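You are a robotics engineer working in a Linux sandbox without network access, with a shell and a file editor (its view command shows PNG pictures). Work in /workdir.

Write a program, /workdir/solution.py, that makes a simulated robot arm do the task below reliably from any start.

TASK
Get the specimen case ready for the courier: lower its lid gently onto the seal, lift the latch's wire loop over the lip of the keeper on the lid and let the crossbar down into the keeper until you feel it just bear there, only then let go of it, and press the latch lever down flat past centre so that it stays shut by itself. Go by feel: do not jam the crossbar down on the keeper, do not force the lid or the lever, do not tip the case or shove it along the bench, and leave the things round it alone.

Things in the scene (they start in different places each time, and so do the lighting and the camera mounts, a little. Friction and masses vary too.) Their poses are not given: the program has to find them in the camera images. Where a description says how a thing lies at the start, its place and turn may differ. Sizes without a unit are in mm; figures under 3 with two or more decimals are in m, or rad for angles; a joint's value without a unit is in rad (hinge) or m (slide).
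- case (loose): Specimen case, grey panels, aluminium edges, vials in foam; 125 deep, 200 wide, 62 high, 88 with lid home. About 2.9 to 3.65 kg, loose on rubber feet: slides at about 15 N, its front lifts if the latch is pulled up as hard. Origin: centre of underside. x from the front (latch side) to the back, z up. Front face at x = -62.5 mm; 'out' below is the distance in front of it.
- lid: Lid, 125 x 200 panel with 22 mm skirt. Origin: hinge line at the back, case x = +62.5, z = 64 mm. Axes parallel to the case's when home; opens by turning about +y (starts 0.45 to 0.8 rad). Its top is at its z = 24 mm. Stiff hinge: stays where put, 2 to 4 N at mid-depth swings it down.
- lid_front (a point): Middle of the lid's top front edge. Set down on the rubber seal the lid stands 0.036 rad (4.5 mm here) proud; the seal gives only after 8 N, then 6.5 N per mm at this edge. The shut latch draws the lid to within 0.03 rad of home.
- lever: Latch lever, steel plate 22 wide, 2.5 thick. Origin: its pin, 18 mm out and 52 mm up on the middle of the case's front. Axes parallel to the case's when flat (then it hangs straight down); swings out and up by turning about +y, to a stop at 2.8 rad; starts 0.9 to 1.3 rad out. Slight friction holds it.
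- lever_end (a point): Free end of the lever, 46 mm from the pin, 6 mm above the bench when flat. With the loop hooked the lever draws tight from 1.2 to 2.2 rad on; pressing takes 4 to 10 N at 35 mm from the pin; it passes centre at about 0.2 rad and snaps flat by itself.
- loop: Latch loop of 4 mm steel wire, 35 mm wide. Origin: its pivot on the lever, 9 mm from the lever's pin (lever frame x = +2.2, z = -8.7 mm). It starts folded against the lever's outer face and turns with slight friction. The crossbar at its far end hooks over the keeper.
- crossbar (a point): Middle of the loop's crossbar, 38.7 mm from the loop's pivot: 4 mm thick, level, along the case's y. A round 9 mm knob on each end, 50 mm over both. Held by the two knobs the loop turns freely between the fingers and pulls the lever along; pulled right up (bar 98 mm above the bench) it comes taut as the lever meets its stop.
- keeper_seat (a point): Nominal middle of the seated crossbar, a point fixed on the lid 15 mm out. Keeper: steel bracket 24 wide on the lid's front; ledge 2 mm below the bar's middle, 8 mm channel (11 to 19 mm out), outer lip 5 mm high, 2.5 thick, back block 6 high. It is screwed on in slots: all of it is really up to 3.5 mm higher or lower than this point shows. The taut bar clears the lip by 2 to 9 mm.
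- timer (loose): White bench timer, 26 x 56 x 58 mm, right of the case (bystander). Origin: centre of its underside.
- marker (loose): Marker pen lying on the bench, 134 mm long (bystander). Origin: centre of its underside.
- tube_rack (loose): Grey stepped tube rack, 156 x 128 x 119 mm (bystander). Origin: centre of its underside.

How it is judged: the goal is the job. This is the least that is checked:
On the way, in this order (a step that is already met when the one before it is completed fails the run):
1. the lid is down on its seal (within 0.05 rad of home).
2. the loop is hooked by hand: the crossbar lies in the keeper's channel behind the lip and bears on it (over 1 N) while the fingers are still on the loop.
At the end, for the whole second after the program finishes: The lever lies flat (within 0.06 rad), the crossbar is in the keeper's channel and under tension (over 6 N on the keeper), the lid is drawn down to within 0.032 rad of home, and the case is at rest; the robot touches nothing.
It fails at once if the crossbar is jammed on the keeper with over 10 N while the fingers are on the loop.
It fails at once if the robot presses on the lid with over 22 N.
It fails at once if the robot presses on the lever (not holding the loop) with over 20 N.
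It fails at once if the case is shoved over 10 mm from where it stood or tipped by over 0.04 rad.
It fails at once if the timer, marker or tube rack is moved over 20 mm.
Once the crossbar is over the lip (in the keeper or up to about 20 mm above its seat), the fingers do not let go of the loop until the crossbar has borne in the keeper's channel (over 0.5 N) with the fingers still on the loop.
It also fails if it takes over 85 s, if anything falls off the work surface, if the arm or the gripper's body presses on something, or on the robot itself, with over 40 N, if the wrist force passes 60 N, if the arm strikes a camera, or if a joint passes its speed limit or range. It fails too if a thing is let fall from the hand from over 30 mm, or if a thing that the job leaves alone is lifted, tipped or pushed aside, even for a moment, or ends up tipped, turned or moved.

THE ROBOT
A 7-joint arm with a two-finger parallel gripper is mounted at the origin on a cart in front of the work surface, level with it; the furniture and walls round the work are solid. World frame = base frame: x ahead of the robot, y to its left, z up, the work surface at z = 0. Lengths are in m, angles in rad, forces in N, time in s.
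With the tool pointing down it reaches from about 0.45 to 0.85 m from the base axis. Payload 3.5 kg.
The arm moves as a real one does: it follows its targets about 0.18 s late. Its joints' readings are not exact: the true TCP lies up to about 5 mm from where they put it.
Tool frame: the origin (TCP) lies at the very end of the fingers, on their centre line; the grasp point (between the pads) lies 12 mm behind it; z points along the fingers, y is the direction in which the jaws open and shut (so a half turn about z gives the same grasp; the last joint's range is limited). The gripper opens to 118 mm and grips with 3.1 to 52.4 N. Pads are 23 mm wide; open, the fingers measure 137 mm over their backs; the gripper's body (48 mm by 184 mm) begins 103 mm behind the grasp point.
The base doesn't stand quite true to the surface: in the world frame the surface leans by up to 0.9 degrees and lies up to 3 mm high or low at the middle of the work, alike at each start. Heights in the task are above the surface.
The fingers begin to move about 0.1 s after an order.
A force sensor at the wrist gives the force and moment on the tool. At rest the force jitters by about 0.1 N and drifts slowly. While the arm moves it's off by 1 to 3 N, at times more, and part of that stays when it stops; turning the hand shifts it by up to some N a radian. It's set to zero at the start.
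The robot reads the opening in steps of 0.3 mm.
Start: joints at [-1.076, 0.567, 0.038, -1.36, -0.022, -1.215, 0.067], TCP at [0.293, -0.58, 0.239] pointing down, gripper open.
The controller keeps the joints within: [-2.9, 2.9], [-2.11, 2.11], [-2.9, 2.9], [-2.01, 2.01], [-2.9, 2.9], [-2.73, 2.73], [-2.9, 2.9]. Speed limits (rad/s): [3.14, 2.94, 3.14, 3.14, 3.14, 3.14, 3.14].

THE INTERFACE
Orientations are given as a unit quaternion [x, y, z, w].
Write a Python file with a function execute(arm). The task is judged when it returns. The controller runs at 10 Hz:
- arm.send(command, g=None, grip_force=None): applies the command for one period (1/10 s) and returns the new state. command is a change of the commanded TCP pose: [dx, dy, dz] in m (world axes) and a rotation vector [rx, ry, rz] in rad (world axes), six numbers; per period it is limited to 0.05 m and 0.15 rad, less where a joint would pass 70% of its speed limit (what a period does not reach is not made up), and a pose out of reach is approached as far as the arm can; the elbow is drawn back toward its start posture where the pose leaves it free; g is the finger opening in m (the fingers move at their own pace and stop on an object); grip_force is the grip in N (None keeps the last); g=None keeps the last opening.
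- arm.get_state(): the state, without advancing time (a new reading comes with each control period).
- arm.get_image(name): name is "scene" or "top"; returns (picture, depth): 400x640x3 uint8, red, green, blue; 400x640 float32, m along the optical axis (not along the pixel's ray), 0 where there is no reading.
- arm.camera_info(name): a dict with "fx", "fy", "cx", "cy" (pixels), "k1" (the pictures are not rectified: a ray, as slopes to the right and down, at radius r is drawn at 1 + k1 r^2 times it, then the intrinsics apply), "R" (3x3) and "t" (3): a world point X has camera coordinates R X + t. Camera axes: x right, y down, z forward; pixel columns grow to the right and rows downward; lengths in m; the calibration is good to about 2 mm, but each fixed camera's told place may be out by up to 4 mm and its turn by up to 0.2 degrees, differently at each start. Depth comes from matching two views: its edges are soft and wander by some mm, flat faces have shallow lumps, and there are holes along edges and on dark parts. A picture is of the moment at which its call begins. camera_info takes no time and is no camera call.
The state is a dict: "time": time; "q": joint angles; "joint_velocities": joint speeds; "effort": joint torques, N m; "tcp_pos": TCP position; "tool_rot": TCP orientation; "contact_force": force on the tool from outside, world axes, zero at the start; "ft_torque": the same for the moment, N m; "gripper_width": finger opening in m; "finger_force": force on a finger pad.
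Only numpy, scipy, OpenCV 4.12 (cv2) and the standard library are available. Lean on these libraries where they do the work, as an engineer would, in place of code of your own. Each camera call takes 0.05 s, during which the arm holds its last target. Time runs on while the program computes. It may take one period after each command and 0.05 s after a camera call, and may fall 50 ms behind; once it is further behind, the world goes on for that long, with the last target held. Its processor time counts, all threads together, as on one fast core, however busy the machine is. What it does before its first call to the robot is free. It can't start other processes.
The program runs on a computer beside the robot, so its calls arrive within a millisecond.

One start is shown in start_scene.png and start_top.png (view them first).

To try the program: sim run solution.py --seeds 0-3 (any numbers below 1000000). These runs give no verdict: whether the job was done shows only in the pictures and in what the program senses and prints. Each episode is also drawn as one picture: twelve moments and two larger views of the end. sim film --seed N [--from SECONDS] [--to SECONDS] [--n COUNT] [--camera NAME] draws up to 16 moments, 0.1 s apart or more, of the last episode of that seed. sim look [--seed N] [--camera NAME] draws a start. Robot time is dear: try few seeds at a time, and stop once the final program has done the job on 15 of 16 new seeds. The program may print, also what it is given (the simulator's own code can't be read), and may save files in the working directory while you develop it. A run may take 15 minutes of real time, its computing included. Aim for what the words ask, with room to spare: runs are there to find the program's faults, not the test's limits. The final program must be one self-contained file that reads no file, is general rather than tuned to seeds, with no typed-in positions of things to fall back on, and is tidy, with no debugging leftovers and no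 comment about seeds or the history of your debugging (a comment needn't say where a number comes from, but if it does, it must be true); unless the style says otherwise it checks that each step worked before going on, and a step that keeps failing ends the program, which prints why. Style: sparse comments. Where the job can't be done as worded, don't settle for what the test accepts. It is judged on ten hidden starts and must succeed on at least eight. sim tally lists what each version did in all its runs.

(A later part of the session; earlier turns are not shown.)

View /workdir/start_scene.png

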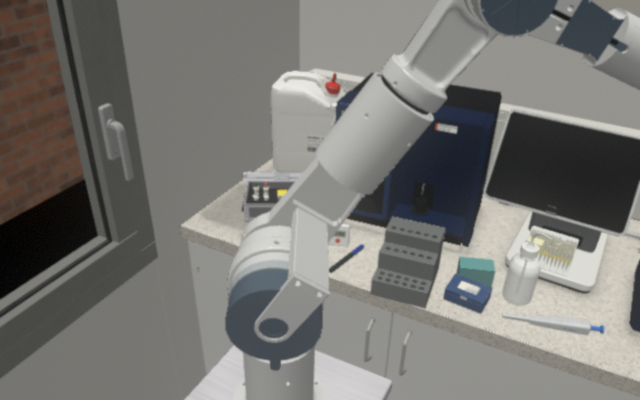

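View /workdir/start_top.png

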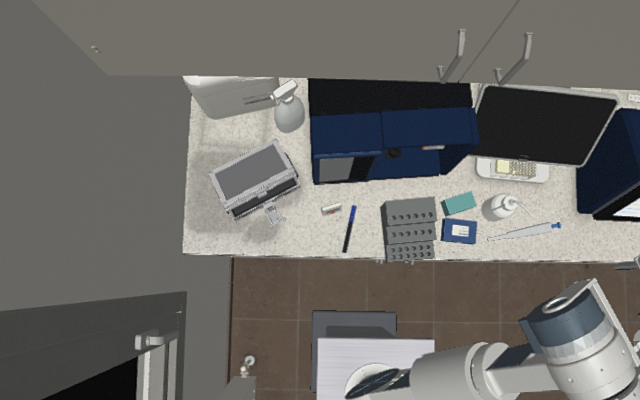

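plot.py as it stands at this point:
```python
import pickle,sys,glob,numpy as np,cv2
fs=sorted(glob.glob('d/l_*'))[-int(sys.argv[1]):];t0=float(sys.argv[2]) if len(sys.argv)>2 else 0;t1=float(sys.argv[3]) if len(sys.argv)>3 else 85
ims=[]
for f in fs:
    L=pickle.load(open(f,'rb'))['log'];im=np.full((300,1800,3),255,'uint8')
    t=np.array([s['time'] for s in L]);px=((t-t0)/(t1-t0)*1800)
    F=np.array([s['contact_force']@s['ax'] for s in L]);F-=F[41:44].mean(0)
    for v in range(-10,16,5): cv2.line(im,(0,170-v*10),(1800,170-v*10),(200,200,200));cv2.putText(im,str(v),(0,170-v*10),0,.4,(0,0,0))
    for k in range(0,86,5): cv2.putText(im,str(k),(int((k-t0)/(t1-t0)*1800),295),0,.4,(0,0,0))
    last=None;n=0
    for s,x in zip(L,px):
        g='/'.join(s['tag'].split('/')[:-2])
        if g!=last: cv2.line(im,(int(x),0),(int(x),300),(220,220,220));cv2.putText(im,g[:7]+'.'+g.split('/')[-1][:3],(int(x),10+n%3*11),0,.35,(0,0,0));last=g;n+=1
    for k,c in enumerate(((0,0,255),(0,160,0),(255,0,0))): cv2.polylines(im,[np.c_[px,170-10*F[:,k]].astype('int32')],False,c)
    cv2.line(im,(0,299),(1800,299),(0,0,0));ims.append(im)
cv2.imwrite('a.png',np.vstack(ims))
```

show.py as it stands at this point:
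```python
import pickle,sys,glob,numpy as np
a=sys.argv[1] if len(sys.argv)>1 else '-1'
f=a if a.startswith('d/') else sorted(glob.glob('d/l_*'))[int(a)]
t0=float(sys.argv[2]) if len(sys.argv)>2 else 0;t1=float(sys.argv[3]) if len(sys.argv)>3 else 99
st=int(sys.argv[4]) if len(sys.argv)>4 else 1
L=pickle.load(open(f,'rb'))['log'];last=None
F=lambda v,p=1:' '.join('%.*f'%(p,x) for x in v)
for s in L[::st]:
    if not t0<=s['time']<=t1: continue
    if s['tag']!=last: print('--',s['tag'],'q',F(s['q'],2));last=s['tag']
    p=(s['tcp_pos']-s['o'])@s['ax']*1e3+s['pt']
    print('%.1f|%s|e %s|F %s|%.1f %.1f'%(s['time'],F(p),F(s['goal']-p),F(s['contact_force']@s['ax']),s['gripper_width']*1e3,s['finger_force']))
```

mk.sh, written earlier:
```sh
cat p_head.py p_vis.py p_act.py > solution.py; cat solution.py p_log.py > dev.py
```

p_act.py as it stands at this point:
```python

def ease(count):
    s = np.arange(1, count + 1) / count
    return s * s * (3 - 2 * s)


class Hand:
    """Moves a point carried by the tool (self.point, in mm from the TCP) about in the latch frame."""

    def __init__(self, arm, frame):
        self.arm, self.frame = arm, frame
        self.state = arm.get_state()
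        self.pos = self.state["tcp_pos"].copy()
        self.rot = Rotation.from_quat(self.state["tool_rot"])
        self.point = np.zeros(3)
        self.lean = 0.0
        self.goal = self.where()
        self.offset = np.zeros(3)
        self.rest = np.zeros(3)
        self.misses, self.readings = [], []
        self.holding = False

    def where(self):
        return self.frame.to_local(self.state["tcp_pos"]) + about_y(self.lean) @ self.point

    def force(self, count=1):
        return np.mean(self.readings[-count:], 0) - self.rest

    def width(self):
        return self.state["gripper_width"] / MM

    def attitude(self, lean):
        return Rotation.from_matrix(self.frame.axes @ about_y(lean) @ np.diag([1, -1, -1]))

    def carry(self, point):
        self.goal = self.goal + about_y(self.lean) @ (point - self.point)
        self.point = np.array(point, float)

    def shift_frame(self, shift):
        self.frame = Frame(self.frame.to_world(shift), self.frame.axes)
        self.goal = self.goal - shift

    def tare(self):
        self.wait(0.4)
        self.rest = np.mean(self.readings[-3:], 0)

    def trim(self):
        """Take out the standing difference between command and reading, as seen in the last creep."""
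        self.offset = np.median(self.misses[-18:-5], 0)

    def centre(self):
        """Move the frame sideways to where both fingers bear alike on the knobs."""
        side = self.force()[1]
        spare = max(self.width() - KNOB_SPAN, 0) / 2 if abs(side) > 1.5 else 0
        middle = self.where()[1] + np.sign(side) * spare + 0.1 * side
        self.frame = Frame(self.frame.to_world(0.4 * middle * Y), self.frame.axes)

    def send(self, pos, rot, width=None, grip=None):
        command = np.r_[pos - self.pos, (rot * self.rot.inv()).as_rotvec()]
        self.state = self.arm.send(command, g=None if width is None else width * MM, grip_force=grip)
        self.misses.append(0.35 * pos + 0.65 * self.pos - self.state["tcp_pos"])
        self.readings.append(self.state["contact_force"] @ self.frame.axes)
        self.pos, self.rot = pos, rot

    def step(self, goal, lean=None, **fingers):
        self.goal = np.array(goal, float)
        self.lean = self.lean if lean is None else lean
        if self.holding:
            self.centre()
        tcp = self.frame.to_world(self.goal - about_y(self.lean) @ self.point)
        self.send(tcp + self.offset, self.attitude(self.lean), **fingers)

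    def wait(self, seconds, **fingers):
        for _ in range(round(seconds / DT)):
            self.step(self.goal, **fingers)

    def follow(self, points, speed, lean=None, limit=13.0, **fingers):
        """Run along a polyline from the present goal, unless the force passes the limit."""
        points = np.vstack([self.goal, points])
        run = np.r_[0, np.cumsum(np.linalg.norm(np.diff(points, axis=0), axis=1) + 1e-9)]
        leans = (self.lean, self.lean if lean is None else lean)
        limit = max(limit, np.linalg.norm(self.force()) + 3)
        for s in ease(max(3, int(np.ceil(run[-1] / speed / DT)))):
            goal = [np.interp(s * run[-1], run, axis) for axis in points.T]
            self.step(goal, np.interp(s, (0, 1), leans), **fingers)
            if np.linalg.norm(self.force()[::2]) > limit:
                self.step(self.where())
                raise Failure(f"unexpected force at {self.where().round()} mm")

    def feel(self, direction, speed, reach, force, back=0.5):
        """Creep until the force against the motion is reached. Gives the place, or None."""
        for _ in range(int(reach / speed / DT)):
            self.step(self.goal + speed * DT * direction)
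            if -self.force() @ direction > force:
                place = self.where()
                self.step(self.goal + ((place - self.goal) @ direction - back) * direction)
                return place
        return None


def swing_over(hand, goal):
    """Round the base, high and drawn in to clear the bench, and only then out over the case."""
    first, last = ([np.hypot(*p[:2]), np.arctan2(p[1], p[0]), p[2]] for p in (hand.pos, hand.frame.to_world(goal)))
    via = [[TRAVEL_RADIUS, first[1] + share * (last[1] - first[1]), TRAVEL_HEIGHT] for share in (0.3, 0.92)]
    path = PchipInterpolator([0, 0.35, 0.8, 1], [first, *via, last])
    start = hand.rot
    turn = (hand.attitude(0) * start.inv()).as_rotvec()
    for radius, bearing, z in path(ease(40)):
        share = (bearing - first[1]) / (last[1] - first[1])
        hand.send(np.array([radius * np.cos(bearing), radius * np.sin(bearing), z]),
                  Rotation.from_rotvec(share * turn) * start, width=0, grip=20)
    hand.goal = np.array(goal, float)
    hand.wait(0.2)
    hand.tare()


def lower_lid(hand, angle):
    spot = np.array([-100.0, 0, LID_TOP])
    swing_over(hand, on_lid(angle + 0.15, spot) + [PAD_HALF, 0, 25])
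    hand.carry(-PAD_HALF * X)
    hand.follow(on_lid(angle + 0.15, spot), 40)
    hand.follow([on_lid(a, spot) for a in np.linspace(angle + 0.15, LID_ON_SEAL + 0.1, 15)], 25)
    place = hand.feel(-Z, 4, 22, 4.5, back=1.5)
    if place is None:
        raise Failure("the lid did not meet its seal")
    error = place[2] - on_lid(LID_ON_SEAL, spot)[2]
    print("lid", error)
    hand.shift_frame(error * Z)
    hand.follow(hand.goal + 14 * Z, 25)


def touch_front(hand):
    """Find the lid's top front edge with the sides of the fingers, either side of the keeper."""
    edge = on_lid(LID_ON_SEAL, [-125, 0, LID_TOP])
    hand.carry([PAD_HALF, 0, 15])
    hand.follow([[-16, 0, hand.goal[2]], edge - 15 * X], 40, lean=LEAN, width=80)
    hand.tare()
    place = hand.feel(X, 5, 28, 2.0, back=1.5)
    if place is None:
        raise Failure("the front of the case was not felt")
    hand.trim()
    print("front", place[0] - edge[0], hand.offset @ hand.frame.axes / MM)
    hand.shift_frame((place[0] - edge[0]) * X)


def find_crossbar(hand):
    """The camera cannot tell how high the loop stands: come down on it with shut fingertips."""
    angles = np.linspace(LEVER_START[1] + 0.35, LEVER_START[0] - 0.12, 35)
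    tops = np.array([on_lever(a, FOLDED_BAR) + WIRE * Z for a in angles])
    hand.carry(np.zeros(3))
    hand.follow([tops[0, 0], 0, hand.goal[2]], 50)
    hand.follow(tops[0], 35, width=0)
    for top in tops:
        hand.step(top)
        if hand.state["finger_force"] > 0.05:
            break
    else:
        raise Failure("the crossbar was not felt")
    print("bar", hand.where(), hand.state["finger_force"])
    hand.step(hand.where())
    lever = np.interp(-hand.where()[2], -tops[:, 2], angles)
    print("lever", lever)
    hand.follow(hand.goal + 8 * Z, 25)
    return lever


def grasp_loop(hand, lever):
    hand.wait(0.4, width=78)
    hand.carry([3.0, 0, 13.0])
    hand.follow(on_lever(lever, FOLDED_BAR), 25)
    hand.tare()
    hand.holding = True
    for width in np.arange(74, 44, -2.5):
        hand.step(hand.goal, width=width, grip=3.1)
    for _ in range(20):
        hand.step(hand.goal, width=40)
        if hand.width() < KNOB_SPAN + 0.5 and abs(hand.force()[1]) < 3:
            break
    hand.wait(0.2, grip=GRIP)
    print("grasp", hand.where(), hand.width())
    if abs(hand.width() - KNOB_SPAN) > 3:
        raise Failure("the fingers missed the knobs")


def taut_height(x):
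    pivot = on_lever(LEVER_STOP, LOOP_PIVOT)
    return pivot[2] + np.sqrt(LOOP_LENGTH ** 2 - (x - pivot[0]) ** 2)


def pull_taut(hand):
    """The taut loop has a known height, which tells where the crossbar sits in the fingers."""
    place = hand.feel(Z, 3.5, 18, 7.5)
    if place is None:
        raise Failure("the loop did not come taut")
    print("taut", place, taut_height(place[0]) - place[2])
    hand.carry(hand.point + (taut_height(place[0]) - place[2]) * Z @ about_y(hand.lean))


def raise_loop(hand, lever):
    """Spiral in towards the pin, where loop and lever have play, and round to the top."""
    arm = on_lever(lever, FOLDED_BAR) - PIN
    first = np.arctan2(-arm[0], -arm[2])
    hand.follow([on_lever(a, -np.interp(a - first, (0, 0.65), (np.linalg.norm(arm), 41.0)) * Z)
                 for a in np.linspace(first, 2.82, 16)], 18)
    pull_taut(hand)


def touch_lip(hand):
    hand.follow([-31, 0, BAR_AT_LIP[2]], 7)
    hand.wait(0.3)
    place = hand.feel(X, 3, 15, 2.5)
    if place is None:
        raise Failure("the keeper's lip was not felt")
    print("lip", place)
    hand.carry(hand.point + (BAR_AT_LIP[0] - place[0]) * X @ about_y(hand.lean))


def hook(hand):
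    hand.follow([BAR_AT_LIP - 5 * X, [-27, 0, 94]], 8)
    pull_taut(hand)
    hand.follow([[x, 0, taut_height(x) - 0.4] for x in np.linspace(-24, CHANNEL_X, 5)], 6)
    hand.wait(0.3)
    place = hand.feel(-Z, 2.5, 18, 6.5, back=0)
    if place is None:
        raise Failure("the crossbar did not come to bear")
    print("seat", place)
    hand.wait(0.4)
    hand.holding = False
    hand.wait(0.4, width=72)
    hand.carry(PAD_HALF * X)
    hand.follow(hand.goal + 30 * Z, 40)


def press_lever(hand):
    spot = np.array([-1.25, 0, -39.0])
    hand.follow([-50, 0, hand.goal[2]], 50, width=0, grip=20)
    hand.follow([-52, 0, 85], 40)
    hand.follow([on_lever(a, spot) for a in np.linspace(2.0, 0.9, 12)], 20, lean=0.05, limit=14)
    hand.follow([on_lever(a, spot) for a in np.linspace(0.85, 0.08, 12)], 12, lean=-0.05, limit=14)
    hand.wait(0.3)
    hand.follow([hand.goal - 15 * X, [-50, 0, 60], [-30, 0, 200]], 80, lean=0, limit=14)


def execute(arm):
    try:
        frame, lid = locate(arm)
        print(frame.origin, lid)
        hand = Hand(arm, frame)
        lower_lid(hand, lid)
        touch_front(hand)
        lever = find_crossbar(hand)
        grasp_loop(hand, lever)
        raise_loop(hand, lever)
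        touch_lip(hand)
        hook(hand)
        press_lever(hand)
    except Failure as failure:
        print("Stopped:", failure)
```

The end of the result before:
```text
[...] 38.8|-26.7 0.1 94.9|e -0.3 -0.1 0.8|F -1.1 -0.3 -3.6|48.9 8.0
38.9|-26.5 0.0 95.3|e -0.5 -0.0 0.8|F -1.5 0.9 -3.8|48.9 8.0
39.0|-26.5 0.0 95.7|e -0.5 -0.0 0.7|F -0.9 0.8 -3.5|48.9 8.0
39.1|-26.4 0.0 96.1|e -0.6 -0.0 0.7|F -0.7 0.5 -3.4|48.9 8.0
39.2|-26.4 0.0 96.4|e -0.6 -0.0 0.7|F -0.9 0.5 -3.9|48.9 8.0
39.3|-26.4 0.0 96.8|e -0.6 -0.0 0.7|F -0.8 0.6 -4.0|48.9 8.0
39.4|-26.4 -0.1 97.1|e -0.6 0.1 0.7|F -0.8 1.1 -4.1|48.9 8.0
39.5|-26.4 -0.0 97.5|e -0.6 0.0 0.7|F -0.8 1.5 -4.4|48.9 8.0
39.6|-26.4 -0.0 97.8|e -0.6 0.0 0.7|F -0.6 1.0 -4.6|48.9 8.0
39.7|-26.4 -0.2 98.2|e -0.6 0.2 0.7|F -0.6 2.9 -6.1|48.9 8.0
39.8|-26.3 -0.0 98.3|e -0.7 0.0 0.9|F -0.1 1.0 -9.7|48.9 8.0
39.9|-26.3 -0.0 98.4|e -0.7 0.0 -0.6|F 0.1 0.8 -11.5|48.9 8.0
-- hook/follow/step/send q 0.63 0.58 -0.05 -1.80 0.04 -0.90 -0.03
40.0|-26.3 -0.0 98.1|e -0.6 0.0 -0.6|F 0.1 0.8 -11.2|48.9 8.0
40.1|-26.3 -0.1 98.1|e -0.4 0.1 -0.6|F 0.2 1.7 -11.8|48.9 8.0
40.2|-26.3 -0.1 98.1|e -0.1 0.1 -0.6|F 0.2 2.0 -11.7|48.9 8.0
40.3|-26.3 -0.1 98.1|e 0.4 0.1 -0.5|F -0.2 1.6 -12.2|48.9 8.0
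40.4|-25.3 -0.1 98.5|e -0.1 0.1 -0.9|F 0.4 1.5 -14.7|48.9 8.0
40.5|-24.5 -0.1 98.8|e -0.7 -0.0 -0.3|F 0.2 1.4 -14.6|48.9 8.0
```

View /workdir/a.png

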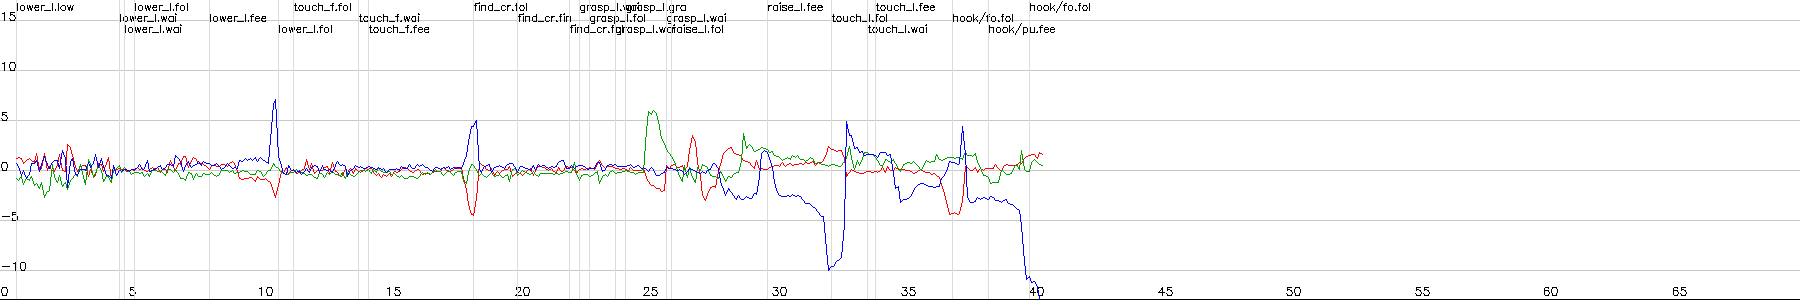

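```bash
cd /workdir; python3 - <<'E'
s=open('p_act.py').read()
def rep(a,b):
    global s
    assert a in s,a
    s=s.replace(a,b)
a=s.index('def hook');b=s.index('def press_lever')
s=s[:a]+'''def cross_lip(hand):
    """A shallow run-up, so that no joint turns back (and sticks) where there is little room."""
    hand.follow([BAR_AT_LIP - 8 * X, [-35, 0, 93]], 10)
    hand.follow([[x, 0, taut_height(x) - 0.8] for x in np.linspace(-25, CHANNEL_X - 0.6, 6)], 6)


def seat_crossbar(hand):
    """Lower until the force rises above the drag of the lever's friction."""
    top = hand.where()[2]
    drag = []
    while hand.goal[2] > SEAT_Z - 7:
        hand.step(hand.goal - 0.2 * Z)
        force = hand.force()[2]
        if force > (np.median(drag[-8:]) + 2.0 if len(drag) > 3 else 8.0):
            break
        if hand.where()[2] < top - 2:
            drag.append(force)
    else:
        raise Failure("the crossbar did not come to bear")
    hand.step(hand.goal + 0.1 * Z)
    hand.wait(0.3)
    print("seat", hand.where(), hand.force(2), np.median(drag[-8:]))


def let_go(hand):
    hand.holding = False
    hand.wait(0.4, width=72)
    hand.carry(PAD_HALF * X)
    hand.follow(hand.goal + 30 * Z, 40)


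'''+s[b:]
rep("        hook(hand)\n","        cross_lip(hand)\n        seat_crossbar(hand)\n        let_go(hand)\n")
rep("hand.feel(Z, 3.5, 18, 7.5)","hand.feel(Z, 2.5, 14, 7.5, back=2.0)")
rep("(0, 0.65), (np.linalg.norm(arm), 41.0))","(0, 0.65), (np.linalg.norm(arm), 42.0))")
rep("hand.feel(X, 3, 15, 2.5)","hand.feel(X, 3, 15, 2.0, back=1.5)")
rep("np.median(self.misses[-18:-5], 0)","np.median(self.misses[-100:], 0)")
rep("as seen in the last creep","as seen of late")
open('p_act.py','w').write(s)
E
sed -i 's/^CHANNEL_X.*/&\nSEAT_Z = 87.6/' p_head.py
sh mk.sh; sim run dev.py --seeds 3; python3 plot.py 1 0 70;python3 show.py -1 39 70
```

View /workdir/a.png

```text
seed 3: ran (60.83 s, 0.13 s of it while the program computed)
  peaks (forces smoothed over 0.04 s; joint_speed as a share of its limit): {'wrist_N': 8.57, 'joint_speed': 0.23}
  printed:
    [0.45962955 0.27331617 0.00497802] 0.4969080691894948
    lid 1.1049686170603366
    front 3.025026738456125 [ 0.433393    0.20518322 -0.77559788]
    bar [-63.09224323  -0.09557519  40.22174767] 0.07172758458182216
    lever 1.179174248528924
    grasp [-62.48327967   0.07977316  36.85096561] 48.906000000000006
    taut [-3.07966539e+01 -4.68824041e-02  9.80034138e+01] -0.6391778826526604
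    lip [-23.30895774  -0.09183606  87.7393137 ]
    seat [-14.61210607  -0.15819932  84.31957973] [-0.22691972  1.62907127  6.45024628] 1.7115833980813344
    d/l_1799215286149.pkl
seed 3 drawn, picture: /workdir/pics/film_14_3.png
1 run
-- cross_lip/follow/step/send q 0.64 0.58 -0.05 -1.82 0.04 -0.88 -0.04
39.0|-35.8 -0.1 93.1|e 3.3 0.1 1.0|F -0.1 2.0 -3.4|48.9 8.0
39.1|-34.8 -0.1 93.7|e 2.9 0.1 0.7|F 0.1 1.5 -3.3|48.9 8.0
39.2|-33.1 -0.1 94.5|e 1.9 0.1 0.1|F -0.3 1.6 -3.9|48.9 8.0
39.3|-31.9 -0.0 95.2|e 1.4 0.0 -0.3|F -0.4 1.1 -4.0|48.9 8.0
39.4|-30.9 -0.0 95.9|e 1.1 0.0 -0.6|F -0.6 0.5 -4.1|48.9 8.0
39.5|-29.9 0.0 96.5|e 0.9 -0.0 -0.9|F -0.8 1.1 -4.3|48.9 8.0
39.6|-29.2 0.0 96.7|e 1.0 -0.0 -0.8|F -1.1 0.6 -1.9|48.9 8.0
39.7|-28.6 0.0 96.7|e 1.2 -0.0 -0.4|F -1.8 0.7 0.6|48.9 8.0
39.8|-27.8 0.0 96.7|e 1.2 -0.0 -0.1|F -1.8 0.4 0.4|48.9 8.0
39.9|-26.9 0.1 96.8|e 1.1 -0.1 0.2|F -1.9 0.3 0.7|48.9 8.0
40.0|-26.1 0.0 96.9|e 1.1 -0.0 0.4|F -1.9 -0.0 -0.3|48.9 8.0
40.1|-25.4 0.0 97.0|e 1.3 -0.0 0.4|F -1.8 -0.1 -2.3|48.9 8.0
40.2|-24.5 0.0 97.1|e 1.3 -0.0 0.2|F -1.5 0.7 -2.3|48.9 8.0
40.3|-23.6 0.0 97.2|e 1.3 -0.0 0.1|F -1.5 0.3 -2.4|48.9 8.0
40.4|-22.7 0.0 97.3|e 1.2 -0.0 0.1|F -1.7 0.4 -2.3|48.9 8.0
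40.5|-21.8 0.0 97.3|e 1.1 -0.0 0.0|F -1.9 0.5 -1.9|48.9 8.0
40.6|-20.9 0.0 97.2|e 1.1 -0.0 -0.0|F -1.9 0.7 -1.9|48.9 8.0
40.7|-20.1 0.0 97.2|e 1.0 -0.0 -0.0|F -1.9 0.7 -1.9|48.9 8.0
40.8|-19.3 -0.0 97.2|e 0.9 0.0 -0.1|F -1.8 1.2 -1.5|48.9 8.0
40.9|-18.6 -0.0 97.1|e 0.8 0.0 -0.1|F -1.7 1.2 -1.6|48.9 8.0
41.0|-17.9 -0.0 97.0|e 0.8 0.0 -0.1|F -1.8 1.0 -1.6|48.9 8.0
41.1|-17.3 -0.0 96.9|e 0.7 0.0 -0.1|F -1.9 1.0 -1.6|48.9 8.0
41.2|-16.7 -0.0 96.8|e 0.5 0.0 -0.1|F -1.7 0.8 -1.7|48.9 8.0
41.3|-16.2 -0.0 96.8|e 0.4 0.0 -0.1|F -1.7 0.9 -1.8|48.9 8.0
41.4|-15.7 -0.0 96.7|e 0.3 0.0 -0.1|F -1.8 0.8 -2.3|48.9 8.0
41.5|-15.3 -0.0 96.6|e 0.2 0.0 -0.1|F -1.8 1.4 -2.0|48.9 8.0
41.6|-15.1 -0.0 96.6|e 0.0 0.0 -0.0|F -1.7 1.4 -1.8|48.9 8.0
41.7|-14.9 -0.0 96.5|e -0.1 0.0 -0.0|F -1.9 1.2 -1.9|48.9 8.0
-- seat_crossbar/step/send q 0.63 0.60 -0.04 -1.77 0.04 -0.91 -0.03
41.8|-14.7 -0.0 96.5|e -0.3 0.0 -0.2|F -2.1 1.1 -1.7|48.9 8.0
41.9|-14.7 -0.0 96.5|e -0.3 0.0 -0.3|F -1.8 1.3 -0.8|48.9 8.0
42.0|-14.6 -0.1 96.4|e -0.4 0.1 -0.5|F -1.2 1.5 0.2|48.9 8.0
42.1|-14.6 -0.1 96.3|e -0.4 0.1 -0.6|F -0.9 1.2 1.7|48.9 8.0
42.2|-14.6 -0.1 96.2|e -0.4 0.1 -0.7|F -0.9 1.3 1.8|48.9 8.0
42.3|-14.7 -0.1 96.0|e -0.3 0.1 -0.7|F -0.8 1.3 1.7|48.9 8.0
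42.4|-14.7 -0.1 95.8|e -0.3 0.1 -0.7|F -0.8 1.4 1.8|48.9 8.0
42.5|-14.8 -0.1 95.7|e -0.2 0.1 -0.7|F -0.7 1.2 1.9|48.9 8.0
42.6|-14.8 -0.1 95.5|e -0.2 0.1 -0.8|F -0.8 1.4 1.8|48.9 8.0
42.7|-14.5 -0.1 95.3|e -0.5 0.1 -0.8|F -0.8 1.1 1.5|48.9 8.0
42.8|-14.0 -0.0 95.1|e -1.0 0.0 -0.8|F -0.8 1.1 1.5|48.9 8.0
42.9|-13.7 -0.0 94.9|e -1.3 0.0 -0.8|F -0.9 1.2 1.6|48.9 8.0
43.0|-13.5 -0.0 94.8|e -1.5 0.0 -0.8|F -1.0 1.0 1.4|48.9 8.0
43.1|-13.4 -0.0 94.6|e -1.6 0.0 -0.9|F -0.8 0.8 1.4|48.9 8.0
43.2|-13.2 -0.0 94.4|e -1.8 0.0 -0.9|F -0.7 0.9 1.7|48.9 8.0
43.3|-13.1 -0.0 94.3|e -1.9 0.0 -0.9|F -1.0 0.9 1.7|48.9 8.0
43.4|-13.6 -0.0 93.8|e -1.4 0.0 -0.7|F -1.0 1.2 1.6|48.9 8.0
43.5|-14.2 -0.0 93.4|e -0.8 0.0 -0.5|F -0.7 1.6 1.4|48.9 8.0
43.6|-14.4 -0.1 93.1|e -0.6 0.1 -0.4|F -1.0 1.2 1.6|48.9 8.0
43.7|-14.5 -0.1 92.9|e -0.5 0.1 -0.4|F -1.0 1.6 1.6|48.9 8.0
43.8|-14.6 -0.1 92.7|e -0.4 0.1 -0.4|F -1.2 1.6 1.3|48.9 8.0
43.9|-14.7 -0.1 92.5|e -0.3 0.1 -0.4|F -1.0 1.8 1.3|48.9 8.0
44.0|-14.7 -0.1 92.3|e -0.3 0.1 -0.4|F -1.0 1.9 1.4|48.9 8.0
44.1|-14.6 -0.0 92.0|e -0.4 0.0 -0.3|F -1.2 1.1 1.2|48.9 8.0
44.2|-14.6 -0.1 91.8|e -0.4 0.1 -0.3|F -1.1 1.6 1.3|48.9 8.0
44.3|-14.7 -0.1 91.6|e -0.3 0.1 -0.3|F -0.8 1.5 1.5|48.9 8.0
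44.4|-14.7 -0.1 91.4|e -0.3 0.1 -0.3|F -0.9 1.6 1.4|48.9 8.0
44.5|-14.7 -0.1 91.2|e -0.3 0.1 -0.3|F -0.9 1.7 1.3|48.9 8.0
44.6|-14.7 -0.1 91.0|e -0.3 0.1 -0.3|F -0.8 1.8 1.3|48.9 8.0
44.7|-14.7 -0.1 90.8|e -0.3 0.1 -0.3|F -0.9 1.7 1.3|48.9 8.0
44.8|-14.7 -0.1 90.6|e -0.3 0.1 -0.3|F -0.8 1.8 1.2|48.9 8.0
44.9|-14.7 -0.1 90.4|e -0.3 0.1 -0.3|F -1.1 1.9 1.1|48.9 8.0
45.0|-14.7 -0.1 90.2|e -0.3 0.1 -0.3|F -0.9 2.3 1.3|48.9 8.0
45.1|-14.7 -0.1 90.0|e -0.3 0.1 -0.3|F -0.9 2.1 0.9|48.9 8.0
45.2|-14.7 -0.1 89.9|e -0.3 0.1 -0.3|F -1.1 2.0 1.2|48.9 8.0
45.3|-14.6 -0.1 89.6|e -0.4 0.1 -0.3|F -0.8 1.4 1.1|48.9 8.0
45.4|-14.6 -0.0 89.4|e -0.4 0.0 -0.3|F -0.9 1.1 1.0|48.9 8.0
45.5|-14.6 -0.1 89.2|e -0.4 0.1 -0.3|F -0.9 1.2 1.1|48.9 8.0
45.6|-14.6 -0.1 89.0|e -0.4 0.1 -0.3|F -0.9 1.2 1.1|48.9 8.0
45.7|-14.6 -0.1 88.9|e -0.4 0.1 -0.3|F -1.0 1.1 1.0|48.9 8.0
45.8|-14.6 -0.1 88.6|e -0.4 0.1 -0.3|F -0.7 1.3 1.0|48.9 8.0
45.9|-14.6 -0.1 88.5|e -0.4 0.1 -0.3|F -0.7 1.3 1.2|48.9 8.0
46.0|-14.6 -0.1 88.3|e -0.4 0.1 -0.3|F -0.9 1.1 1.1|48.9 8.0
46.1|-14.7 -0.1 88.1|e -0.3 0.1 -0.3|F -1.2 2.6 1.2|48.9 8.0
46.2|-14.7 -0.3 87.9|e -0.3 0.3 -0.3|F -0.8 3.8 1.3|48.9 8.0
46.3|-14.6 -0.1 87.6|e -0.4 0.1 -0.3|F -0.8 1.9 1.2|48.9 8.0
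46.4|-14.6 -0.1 87.4|e -0.4 0.1 -0.3|F -0.9 1.3 1.3|48.9 8.0
46.5|-14.6 -0.1 87.2|e -0.4 0.1 -0.3|F -0.7 1.5 1.2|48.9 8.0
46.6|-14.6 -0.1 87.0|e -0.4 0.1 -0.3|F -1.0 1.4 1.4|48.9 8.0
46.7|-14.6 -0.1 86.9|e -0.4 0.1 -0.3|F -1.0 1.6 1.4|48.9 8.0
46.8|-14.6 -0.1 86.7|e -0.4 0.1 -0.3|F -0.7 1.6 1.4|48.9 8.0
46.9|-14.6 -0.1 86.5|e -0.4 0.1 -0.3|F -0.8 1.4 1.5|48.9 8.0
47.0|-14.6 -0.1 86.3|e -0.4 0.1 -0.3|F -0.8 2.1 1.4|48.9 8.0
47.1|-14.7 -0.3 86.1|e -0.3 0.3 -0.3|F -0.6 3.9 1.4|48.9 8.0
47.2|-14.7 -0.3 85.9|e -0.3 0.3 -0.3|F -0.7 4.1 1.4|48.9 8.0
47.3|-14.7 -0.3 85.7|e -0.3 0.3 -0.3|F -0.9 4.2 1.3|48.9 8.0
47.4|-14.7 -0.3 85.5|e -0.3 0.3 -0.4|F -0.7 4.4 1.3|48.9 8.0
47.5|-14.6 -0.2 85.2|e -0.4 0.2 -0.3|F -0.8 1.7 1.4|48.9 8.0
47.6|-14.6 -0.2 85.0|e -0.4 0.2 -0.3|F -1.1 1.7 1.5|48.9 8.0
47.7|-14.6 -0.1 84.9|e -0.4 0.1 -0.3|F -0.7 2.0 1.7|48.9 8.0
47.8|-14.6 -0.1 84.7|e -0.4 0.1 -0.3|F -0.7 2.0 1.9|48.9 8.0
47.9|-14.6 -0.1 84.5|e -0.4 0.1 -0.4|F -0.6 2.1 3.3|48.9 8.0
48.0|-14.6 -0.1 84.4|e -0.4 0.1 -0.5|F -1.0 2.2 4.9|48.9 8.0
48.1|-14.6 -0.1 84.3|e -0.4 0.1 -0.3|F -1.3 2.6 6.2|48.9 8.0
-- seat_crossbar/wait/step/send q 0.62 0.62 -0.04 -1.78 0.03 -0.88 -0.03
48.2|-14.6 -0.2 84.3|e -0.4 0.2 -0.3|F -1.2 2.2 6.2|48.9 8.0
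48.3|-14.6 -0.2 84.3|e -0.4 0.2 -0.3|F -1.5 2.4 6.2|48.9 8.0
48.4|-14.6 -0.2 84.3|e -0.4 0.2 -0.3|F -1.2 2.3 6.1|48.9 8.0
-- let_go/wait/step/send q 0.62 0.62 -0.04 -1.78 0.03 -0.88 -0.03
48.5|-14.6 -0.2 84.3|e -0.4 0.2 -0.3|F -1.5 2.4 6.0|48.9 8.0
48.6|-14.9 -0.4 83.9|e -0.1 0.4 0.2|F -1.5 0.4 -0.0|63.3 0.0
48.7|-15.1 -0.5 83.7|e 0.1 0.5 0.4|F -1.5 0.9 0.0|70.8 0.0
48.8|-15.1 -0.6 83.7|e 0.1 0.6 0.4|F -1.2 0.3 -0.1|71.8 0.0
-- let_go/follow/step/send q 0.62 0.62 -0.04 -1.78 0.03 -0.88 -0.03
48.9|-8.8 -0.6 70.4|e 0.1 0.6 1.7|F -1.2 0.6 -0.1|71.8 0.0
49.0|-8.8 -0.6 70.4|e 0.1 0.6 5.1|F -1.2 0.6 -0.3|72.2 0.0
49.1|-8.8 -0.6 70.4|e 0.2 0.6 9.8|F -0.8 0.4 -0.3|72.2 0.0
49.2|-11.5 -0.5 72.9|e 2.8 0.5 12.8|F -1.3 -0.1 -0.3|72.2 0.0
49.3|-11.8 -0.2 78.8|e 3.2 0.2 12.4|F -1.2 0.3 0.3|72.2 0.0
49.4|-9.9 -0.0 85.9|e 1.3 0.0 10.2|F -0.7 0.9 0.1|72.2 0.0
49.5|-9.1 0.2 91.9|e 0.4 -0.2 7.6|F -1.3 0.7 -0.1|72.2 0.0
49.6|-8.7 0.3 96.3|e 0.0 -0.3 4.4|F -1.1 0.7 -0.2|72.2 0.0
-- press_lever/follow/step/send q 0.62 0.58 -0.04 -1.76 0.03 -0.94 -0.02
49.7|-8.5 0.4 99.0|e -1.6 -0.4 1.7|F -1.2 0.1 0.0|72.2 0.0
49.8|-8.6 0.4 100.2|e -5.3 -0.4 0.5|F -1.2 0.3 -0.6|57.8 0.0
49.9|-8.4 0.5 101.8|e -11.0 -0.5 -1.1|F -0.5 0.3 -0.0|35.6 0.0
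50.0|-14.3 0.6 101.8|e -11.6 -0.6 -1.1|F -1.7 0.6 0.1|12.3 0.0
50.1|-20.7 0.2 101.3|e -12.1 -0.2 -0.6|F -1.0 0.9 -0.3|1.4 0.0
50.2|-27.5 -0.6 101.3|e -11.8 0.6 -0.5|F -1.3 0.7 0.0|0.3 0.0
50.3|-34.2 -1.0 101.3|e -10.6 1.0 -0.5|F -1.3 0.7 -0.7|0.3 0.0
50.4|-40.3 -0.5 101.2|e -8.3 0.5 -0.4|F -1.6 0.6 0.2|0.3 0.0
50.5|-45.1 -0.3 101.1|e -4.9 0.3 -0.3|F -1.4 0.5 -0.2|0.3 0.0
50.6|-47.9 -0.2 100.9|e -2.4 0.2 -2.6|F -1.0 0.4 -0.2|0.3 0.0
50.7|-49.0 -0.1 99.8|e -2.0 0.1 -7.0|F -1.3 0.7 -0.1|0.3 0.0
50.8|-49.1 -0.0 98.1|e -2.6 0.0 -10.7|F -1.2 0.5 0.2|0.3 0.0
50.9|-49.8 -0.0 93.6|e -2.2 0.0 -8.6|F -0.9 0.6 -0.1|0.3 0.0
51.0|-51.0 -0.0 88.5|e -1.0 0.0 -3.7|F -1.1 1.0 -0.2|0.3 0.0
51.1|-51.6 -0.1 85.9|e -0.5 0.1 -1.6|F -1.2 0.5 0.3|0.3 0.0
51.2|-51.5 -0.1 85.0|e -0.6 0.1 -1.6|F -1.1 0.5 -0.1|0.3 0.0
51.3|-51.5 -0.1 84.2|e -0.6 0.1 -2.0|F -1.2 0.4 0.1|0.3 0.0
51.4|-51.7 -0.1 83.1|e -0.6 0.1 -2.4|F -0.8 0.8 -0.1|0.3 0.0
51.5|-51.8 -0.1 81.7|e -0.6 0.1 -2.8|F -1.2 0.7 -0.5|0.3 0.0
51.6|-51.9 -0.1 80.1|e -0.6 0.1 -3.1|F -1.4 0.7 -0.5|0.3 0.0
51.7|-52.0 -0.1 78.2|e -0.6 0.1 -3.5|F -1.2 0.7 0.1|0.3 0.0
51.8|-52.2 -0.1 76.2|e -0.6 0.1 -3.8|F -0.7 0.5 0.0|0.3 0.0
51.9|-52.3 -0.1 73.9|e -0.6 0.1 -4.1|F -1.2 0.2 0.1|0.3 0.0
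52.0|-52.5 -0.0 71.5|e -1.3 0.0 -4.1|F -1.0 0.9 -0.1|0.3 0.0
52.1|-53.0 -0.0 69.0|e -1.8 0.0 -4.2|F -1.1 0.7 -0.1|0.3 0.0
52.2|-53.9 -0.1 66.5|e -1.8 0.1 -4.4|F -1.2 0.6 -0.3|0.3 0.0
52.3|-54.8 -0.1 63.9|e -1.5 0.1 -4.6|F -1.2 0.9 -0.1|0.3 0.0
52.4|-55.5 -0.1 61.2|e -1.2 0.1 -4.8|F -1.8 1.0 -0.0|0.3 0.0
52.5|-56.0 -0.0 58.3|e -0.9 0.0 -4.9|F -0.6 1.2 -0.0|0.3 0.0
52.6|-56.4 -0.0 55.4|e -0.6 0.0 -4.9|F -1.1 0.7 0.1|0.3 0.0
52.7|-56.6 -0.1 52.5|e -0.2 0.1 -4.8|F -1.2 0.6 0.2|0.3 0.0
52.8|-56.5 -0.0 49.6|e 0.2 0.0 -4.7|F -1.0 0.5 -0.2|0.3 0.0
52.9|-56.2 -0.0 46.8|e 0.4 0.0 -4.5|F -1.0 0.5 -0.1|0.3 0.0
53.0|-55.8 -0.0 44.1|e 0.7 0.0 -4.2|F -1.0 0.7 -0.5|0.3 0.0
53.1|-55.2 -0.1 41.6|e 0.9 0.1 -3.9|F -1.7 0.6 0.1|0.3 0.2
53.2|-54.5 -0.1 39.3|e 1.0 0.1 -3.6|F -1.2 0.7 0.7|0.3 0.4
53.3|-53.7 -0.1 37.2|e 1.2 0.1 -3.2|F -1.3 1.1 1.8|0.3 0.7
53.4|-52.9 -0.1 35.2|e 1.2 0.1 -2.8|F -1.7 0.6 1.3|0.3 0.8
53.5|-52.0 -0.1 33.5|e 1.1 0.1 -2.4|F -1.8 0.4 1.1|0.3 0.8
53.6|-51.2 -0.1 32.0|e 1.0 0.1 -1.9|F -2.0 0.6 1.4|0.3 0.8
53.7|-50.5 -0.1 30.9|e 0.8 0.1 -1.5|F -2.1 0.7 1.6|0.3 0.8
53.8|-49.9 -0.1 30.0|e 0.5 0.1 -1.1|F -2.1 1.1 1.0|0.3 0.8
53.9|-49.5 -0.1 29.3|e 0.2 0.1 -0.6|F -2.1 1.4 1.4|0.3 0.8
54.0|-49.2 -0.2 29.0|e -0.0 0.2 -0.3|F -2.2 1.5 1.3|0.3 0.8
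54.1|-49.1 -0.2 28.8|e 0.1 0.2 -0.5|F -2.2 1.5 1.6|0.3 0.8
54.2|-48.9 -0.1 28.6|e 0.3 0.1 -0.7|F -2.4 1.2 1.4|0.3 0.8
54.3|-48.6 -0.1 28.2|e 0.5 0.1 -0.9|F -2.0 0.9 1.7|0.3 0.8
54.4|-48.1 -0.0 27.6|e 0.6 0.0 -1.1|F -2.1 0.2 1.0|0.3 0.8
54.5|-47.5 0.1 26.9|e 0.8 -0.1 -1.2|F -2.7 -0.7 0.9|0.3 0.8
54.6|-46.9 -0.1 26.1|e 1.0 0.1 -1.4|F -2.4 1.1 1.3|0.3 0.8
54.7|-46.1 -0.0 25.3|e 1.3 0.0 -1.6|F -2.4 1.0 1.0|0.3 0.8
54.8|-45.2 -0.0 24.3|e 1.5 0.0 -1.7|F -2.4 0.5 0.8|0.3 0.8
54.9|-44.2 -0.0 23.3|e 1.7 0.0 -1.7|F -2.7 0.1 0.9|0.3 0.8
55.0|-43.0 -0.0 22.3|e 1.9 0.0 -1.7|F -2.7 1.0 0.5|0.3 0.7
55.1|-41.8 -0.0 21.3|e 2.1 0.0 -1.7|F -2.3 0.2 0.0|0.3 0.7
55.2|-40.4 -0.0 20.3|e 2.2 0.0 -1.6|F -2.6 0.5 -0.0|0.3 0.6
55.3|-39.0 -0.0 19.3|e 2.3 0.0 -1.5|F -2.8 0.2 0.3|0.3 0.6
55.4|-37.4 -0.0 18.4|e 2.3 0.0 -1.4|F -2.8 0.9 -0.4|0.3 0.6
55.5|-35.9 -0.0 17.5|e 2.3 0.0 -1.3|F -2.8 0.7 -0.9|0.3 0.5
55.6|-34.2 -0.0 16.8|e 2.2 0.0 -1.2|F -2.4 0.8 -0.6|0.3 0.4
55.7|-32.5 -0.0 16.1|e 2.1 0.0 -1.1|F -2.4 0.4 -0.6|0.3 0.4
55.8|-30.9 -0.0 15.5|e 2.0 0.0 -0.9|F -2.0 1.0 -0.6|0.3 0.3
55.9|-29.4 -0.1 15.0|e 1.8 0.1 -0.8|F -1.8 0.8 -0.1|0.3 0.2
56.0|-28.0 -0.0 14.6|e 1.6 0.0 -0.7|F -1.6 0.5 -0.1|0.3 0.2
56.1|-26.7 -0.0 14.2|e 1.4 0.0 -0.6|F -1.8 0.3 -0.7|0.3 0.1
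56.2|-25.4 -0.1 13.9|e 1.2 0.1 -0.4|F -1.2 0.2 -0.7|0.3 0.0
56.3|-24.4 -0.1 13.7|e 0.9 0.1 -0.3|F -1.4 0.2 -0.6|0.3 0.0
56.4|-23.5 -0.1 13.6|e 0.7 0.1 -0.3|F -1.1 -0.0 -0.5|0.3 0.0
56.5|-22.9 -0.1 13.4|e 0.4 0.1 -0.2|F -1.2 0.3 -0.4|0.3 0.0
56.6|-22.4 -0.1 13.3|e 0.1 0.1 -0.1|F -1.0 0.5 -0.2|0.3 0.0
-- press_lever/wait/step/send q 0.67 0.64 -0.10 -1.98 0.14 -0.49 -0.12
56.7|-22.2 -0.1 13.2|e -0.2 0.1 -0.0|F -0.9 0.4 -0.1|0.3 0.0
56.8|-22.1 -0.1 13.2|e -0.3 0.1 0.0|F -1.0 0.2 -0.3|0.3 0.0
56.9|-22.0 -0.1 13.2|e -0.3 0.1 0.0|F -1.1 0.4 -0.4|0.3 0.0
-- press_lever/follow/step/send q 0.67 0.64 -0.10 -1.98 0.14 -0.49 -0.12
57.0|-22.0 0.0 13.2|e -1.2 -0.0 0.0|F -1.1 0.2 -0.2|0.3 0.0
57.1|-22.5 0.1 13.2|e -3.3 -0.1 0.1|F -0.7 0.3 -0.4|0.3 0.0
57.2|-24.2 -0.1 13.1|e -5.7 0.1 0.1|F -0.9 0.7 0.3|0.3 0.0
57.3|-27.4 -0.1 13.2|e -8.0 0.1 0.1|F -0.8 1.0 -0.3|0.3 0.0
57.4|-31.7 -0.2 13.4|e -6.9 0.2 4.5|F -1.4 0.6 -0.4|0.3 0.0
57.5|-34.8 -0.9 14.5|e -5.9 0.9 11.0|F -0.9 0.0 -0.7|0.3 0.0
57.6|-39.0 -0.7 17.9|e -4.0 0.7 16.1|F -1.4 0.2 -1.4|0.3 0.0
57.7|-41.7 -0.1 26.2|e -3.9 0.1 17.2|F -1.3 0.3 -0.5|0.3 0.0
57.8|-44.5 0.7 36.0|e -3.7 -0.7 17.4|F -1.4 0.6 -0.8|0.3 0.0
57.9|-48.2 0.6 45.8|e -1.2 -0.6 18.3|F -0.5 0.5 -0.0|0.3 0.0
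58.0|-51.8 0.3 55.7|e 4.0 -0.3 19.7|F -1.8 1.0 -2.0|0.3 0.0
58.1|-50.2 0.2 67.1|e 4.1 -0.2 19.8|F -0.9 0.8 -0.0|0.3 0.0
58.2|-48.8 0.3 78.4|e 4.3 -0.3 20.2|F -1.7 1.0 -0.1|0.3 0.0
58.3|-47.4 0.3 89.8|e 4.5 -0.3 20.5|F -1.6 -0.2 -0.2|0.3 0.0
58.4|-45.7 0.3 101.3|e 4.6 -0.3 20.5|F -0.7 0.7 -0.9|0.3 0.0
58.5|-44.0 0.3 112.9|e 4.5 -0.3 20.2|F -1.4 0.4 -0.7|0.3 0.0
58.6|-42.4 0.3 124.3|e 4.4 -0.3 19.6|F -1.1 0.1 -0.7|0.3 0.0
58.7|-40.8 0.3 135.4|e 4.3 -0.3 18.8|F -1.3 0.4 -1.1|0.3 0.0
58.8|-39.3 0.3 146.0|e 4.1 -0.3 17.8|F -0.9 1.4 -0.7|0.3 0.0
58.9|-37.4 0.2 156.3|e 3.4 -0.2 16.3|F -1.1 0.6 0.3|0.3 0.0
59.0|-35.3 0.1 165.9|e 2.5 -0.1 14.5|F -0.7 -0.1 -0.6|0.3 0.0
59.1|-33.7 0.1 174.5|e 1.9 -0.1 12.6|F -1.3 1.1 -0.7|0.3 0.0
59.2|-32.5 -0.1 182.1|e 1.5 0.1 10.5|F -1.1 0.2 -0.4|0.3 0.0
59.3|-31.7 -0.4 188.5|e 1.2 0.4 8.1|F -1.2 0.7 -0.4|0.3 0.0
59.4|-31.1 -0.7 193.7|e 0.9 0.7 5.4|F -1.4 0.7 -0.1|0.3 0.0
59.5|-30.4 -0.1 197.2|e 0.4 0.1 2.8|F -1.4 0.1 0.1|0.3 0.0
```

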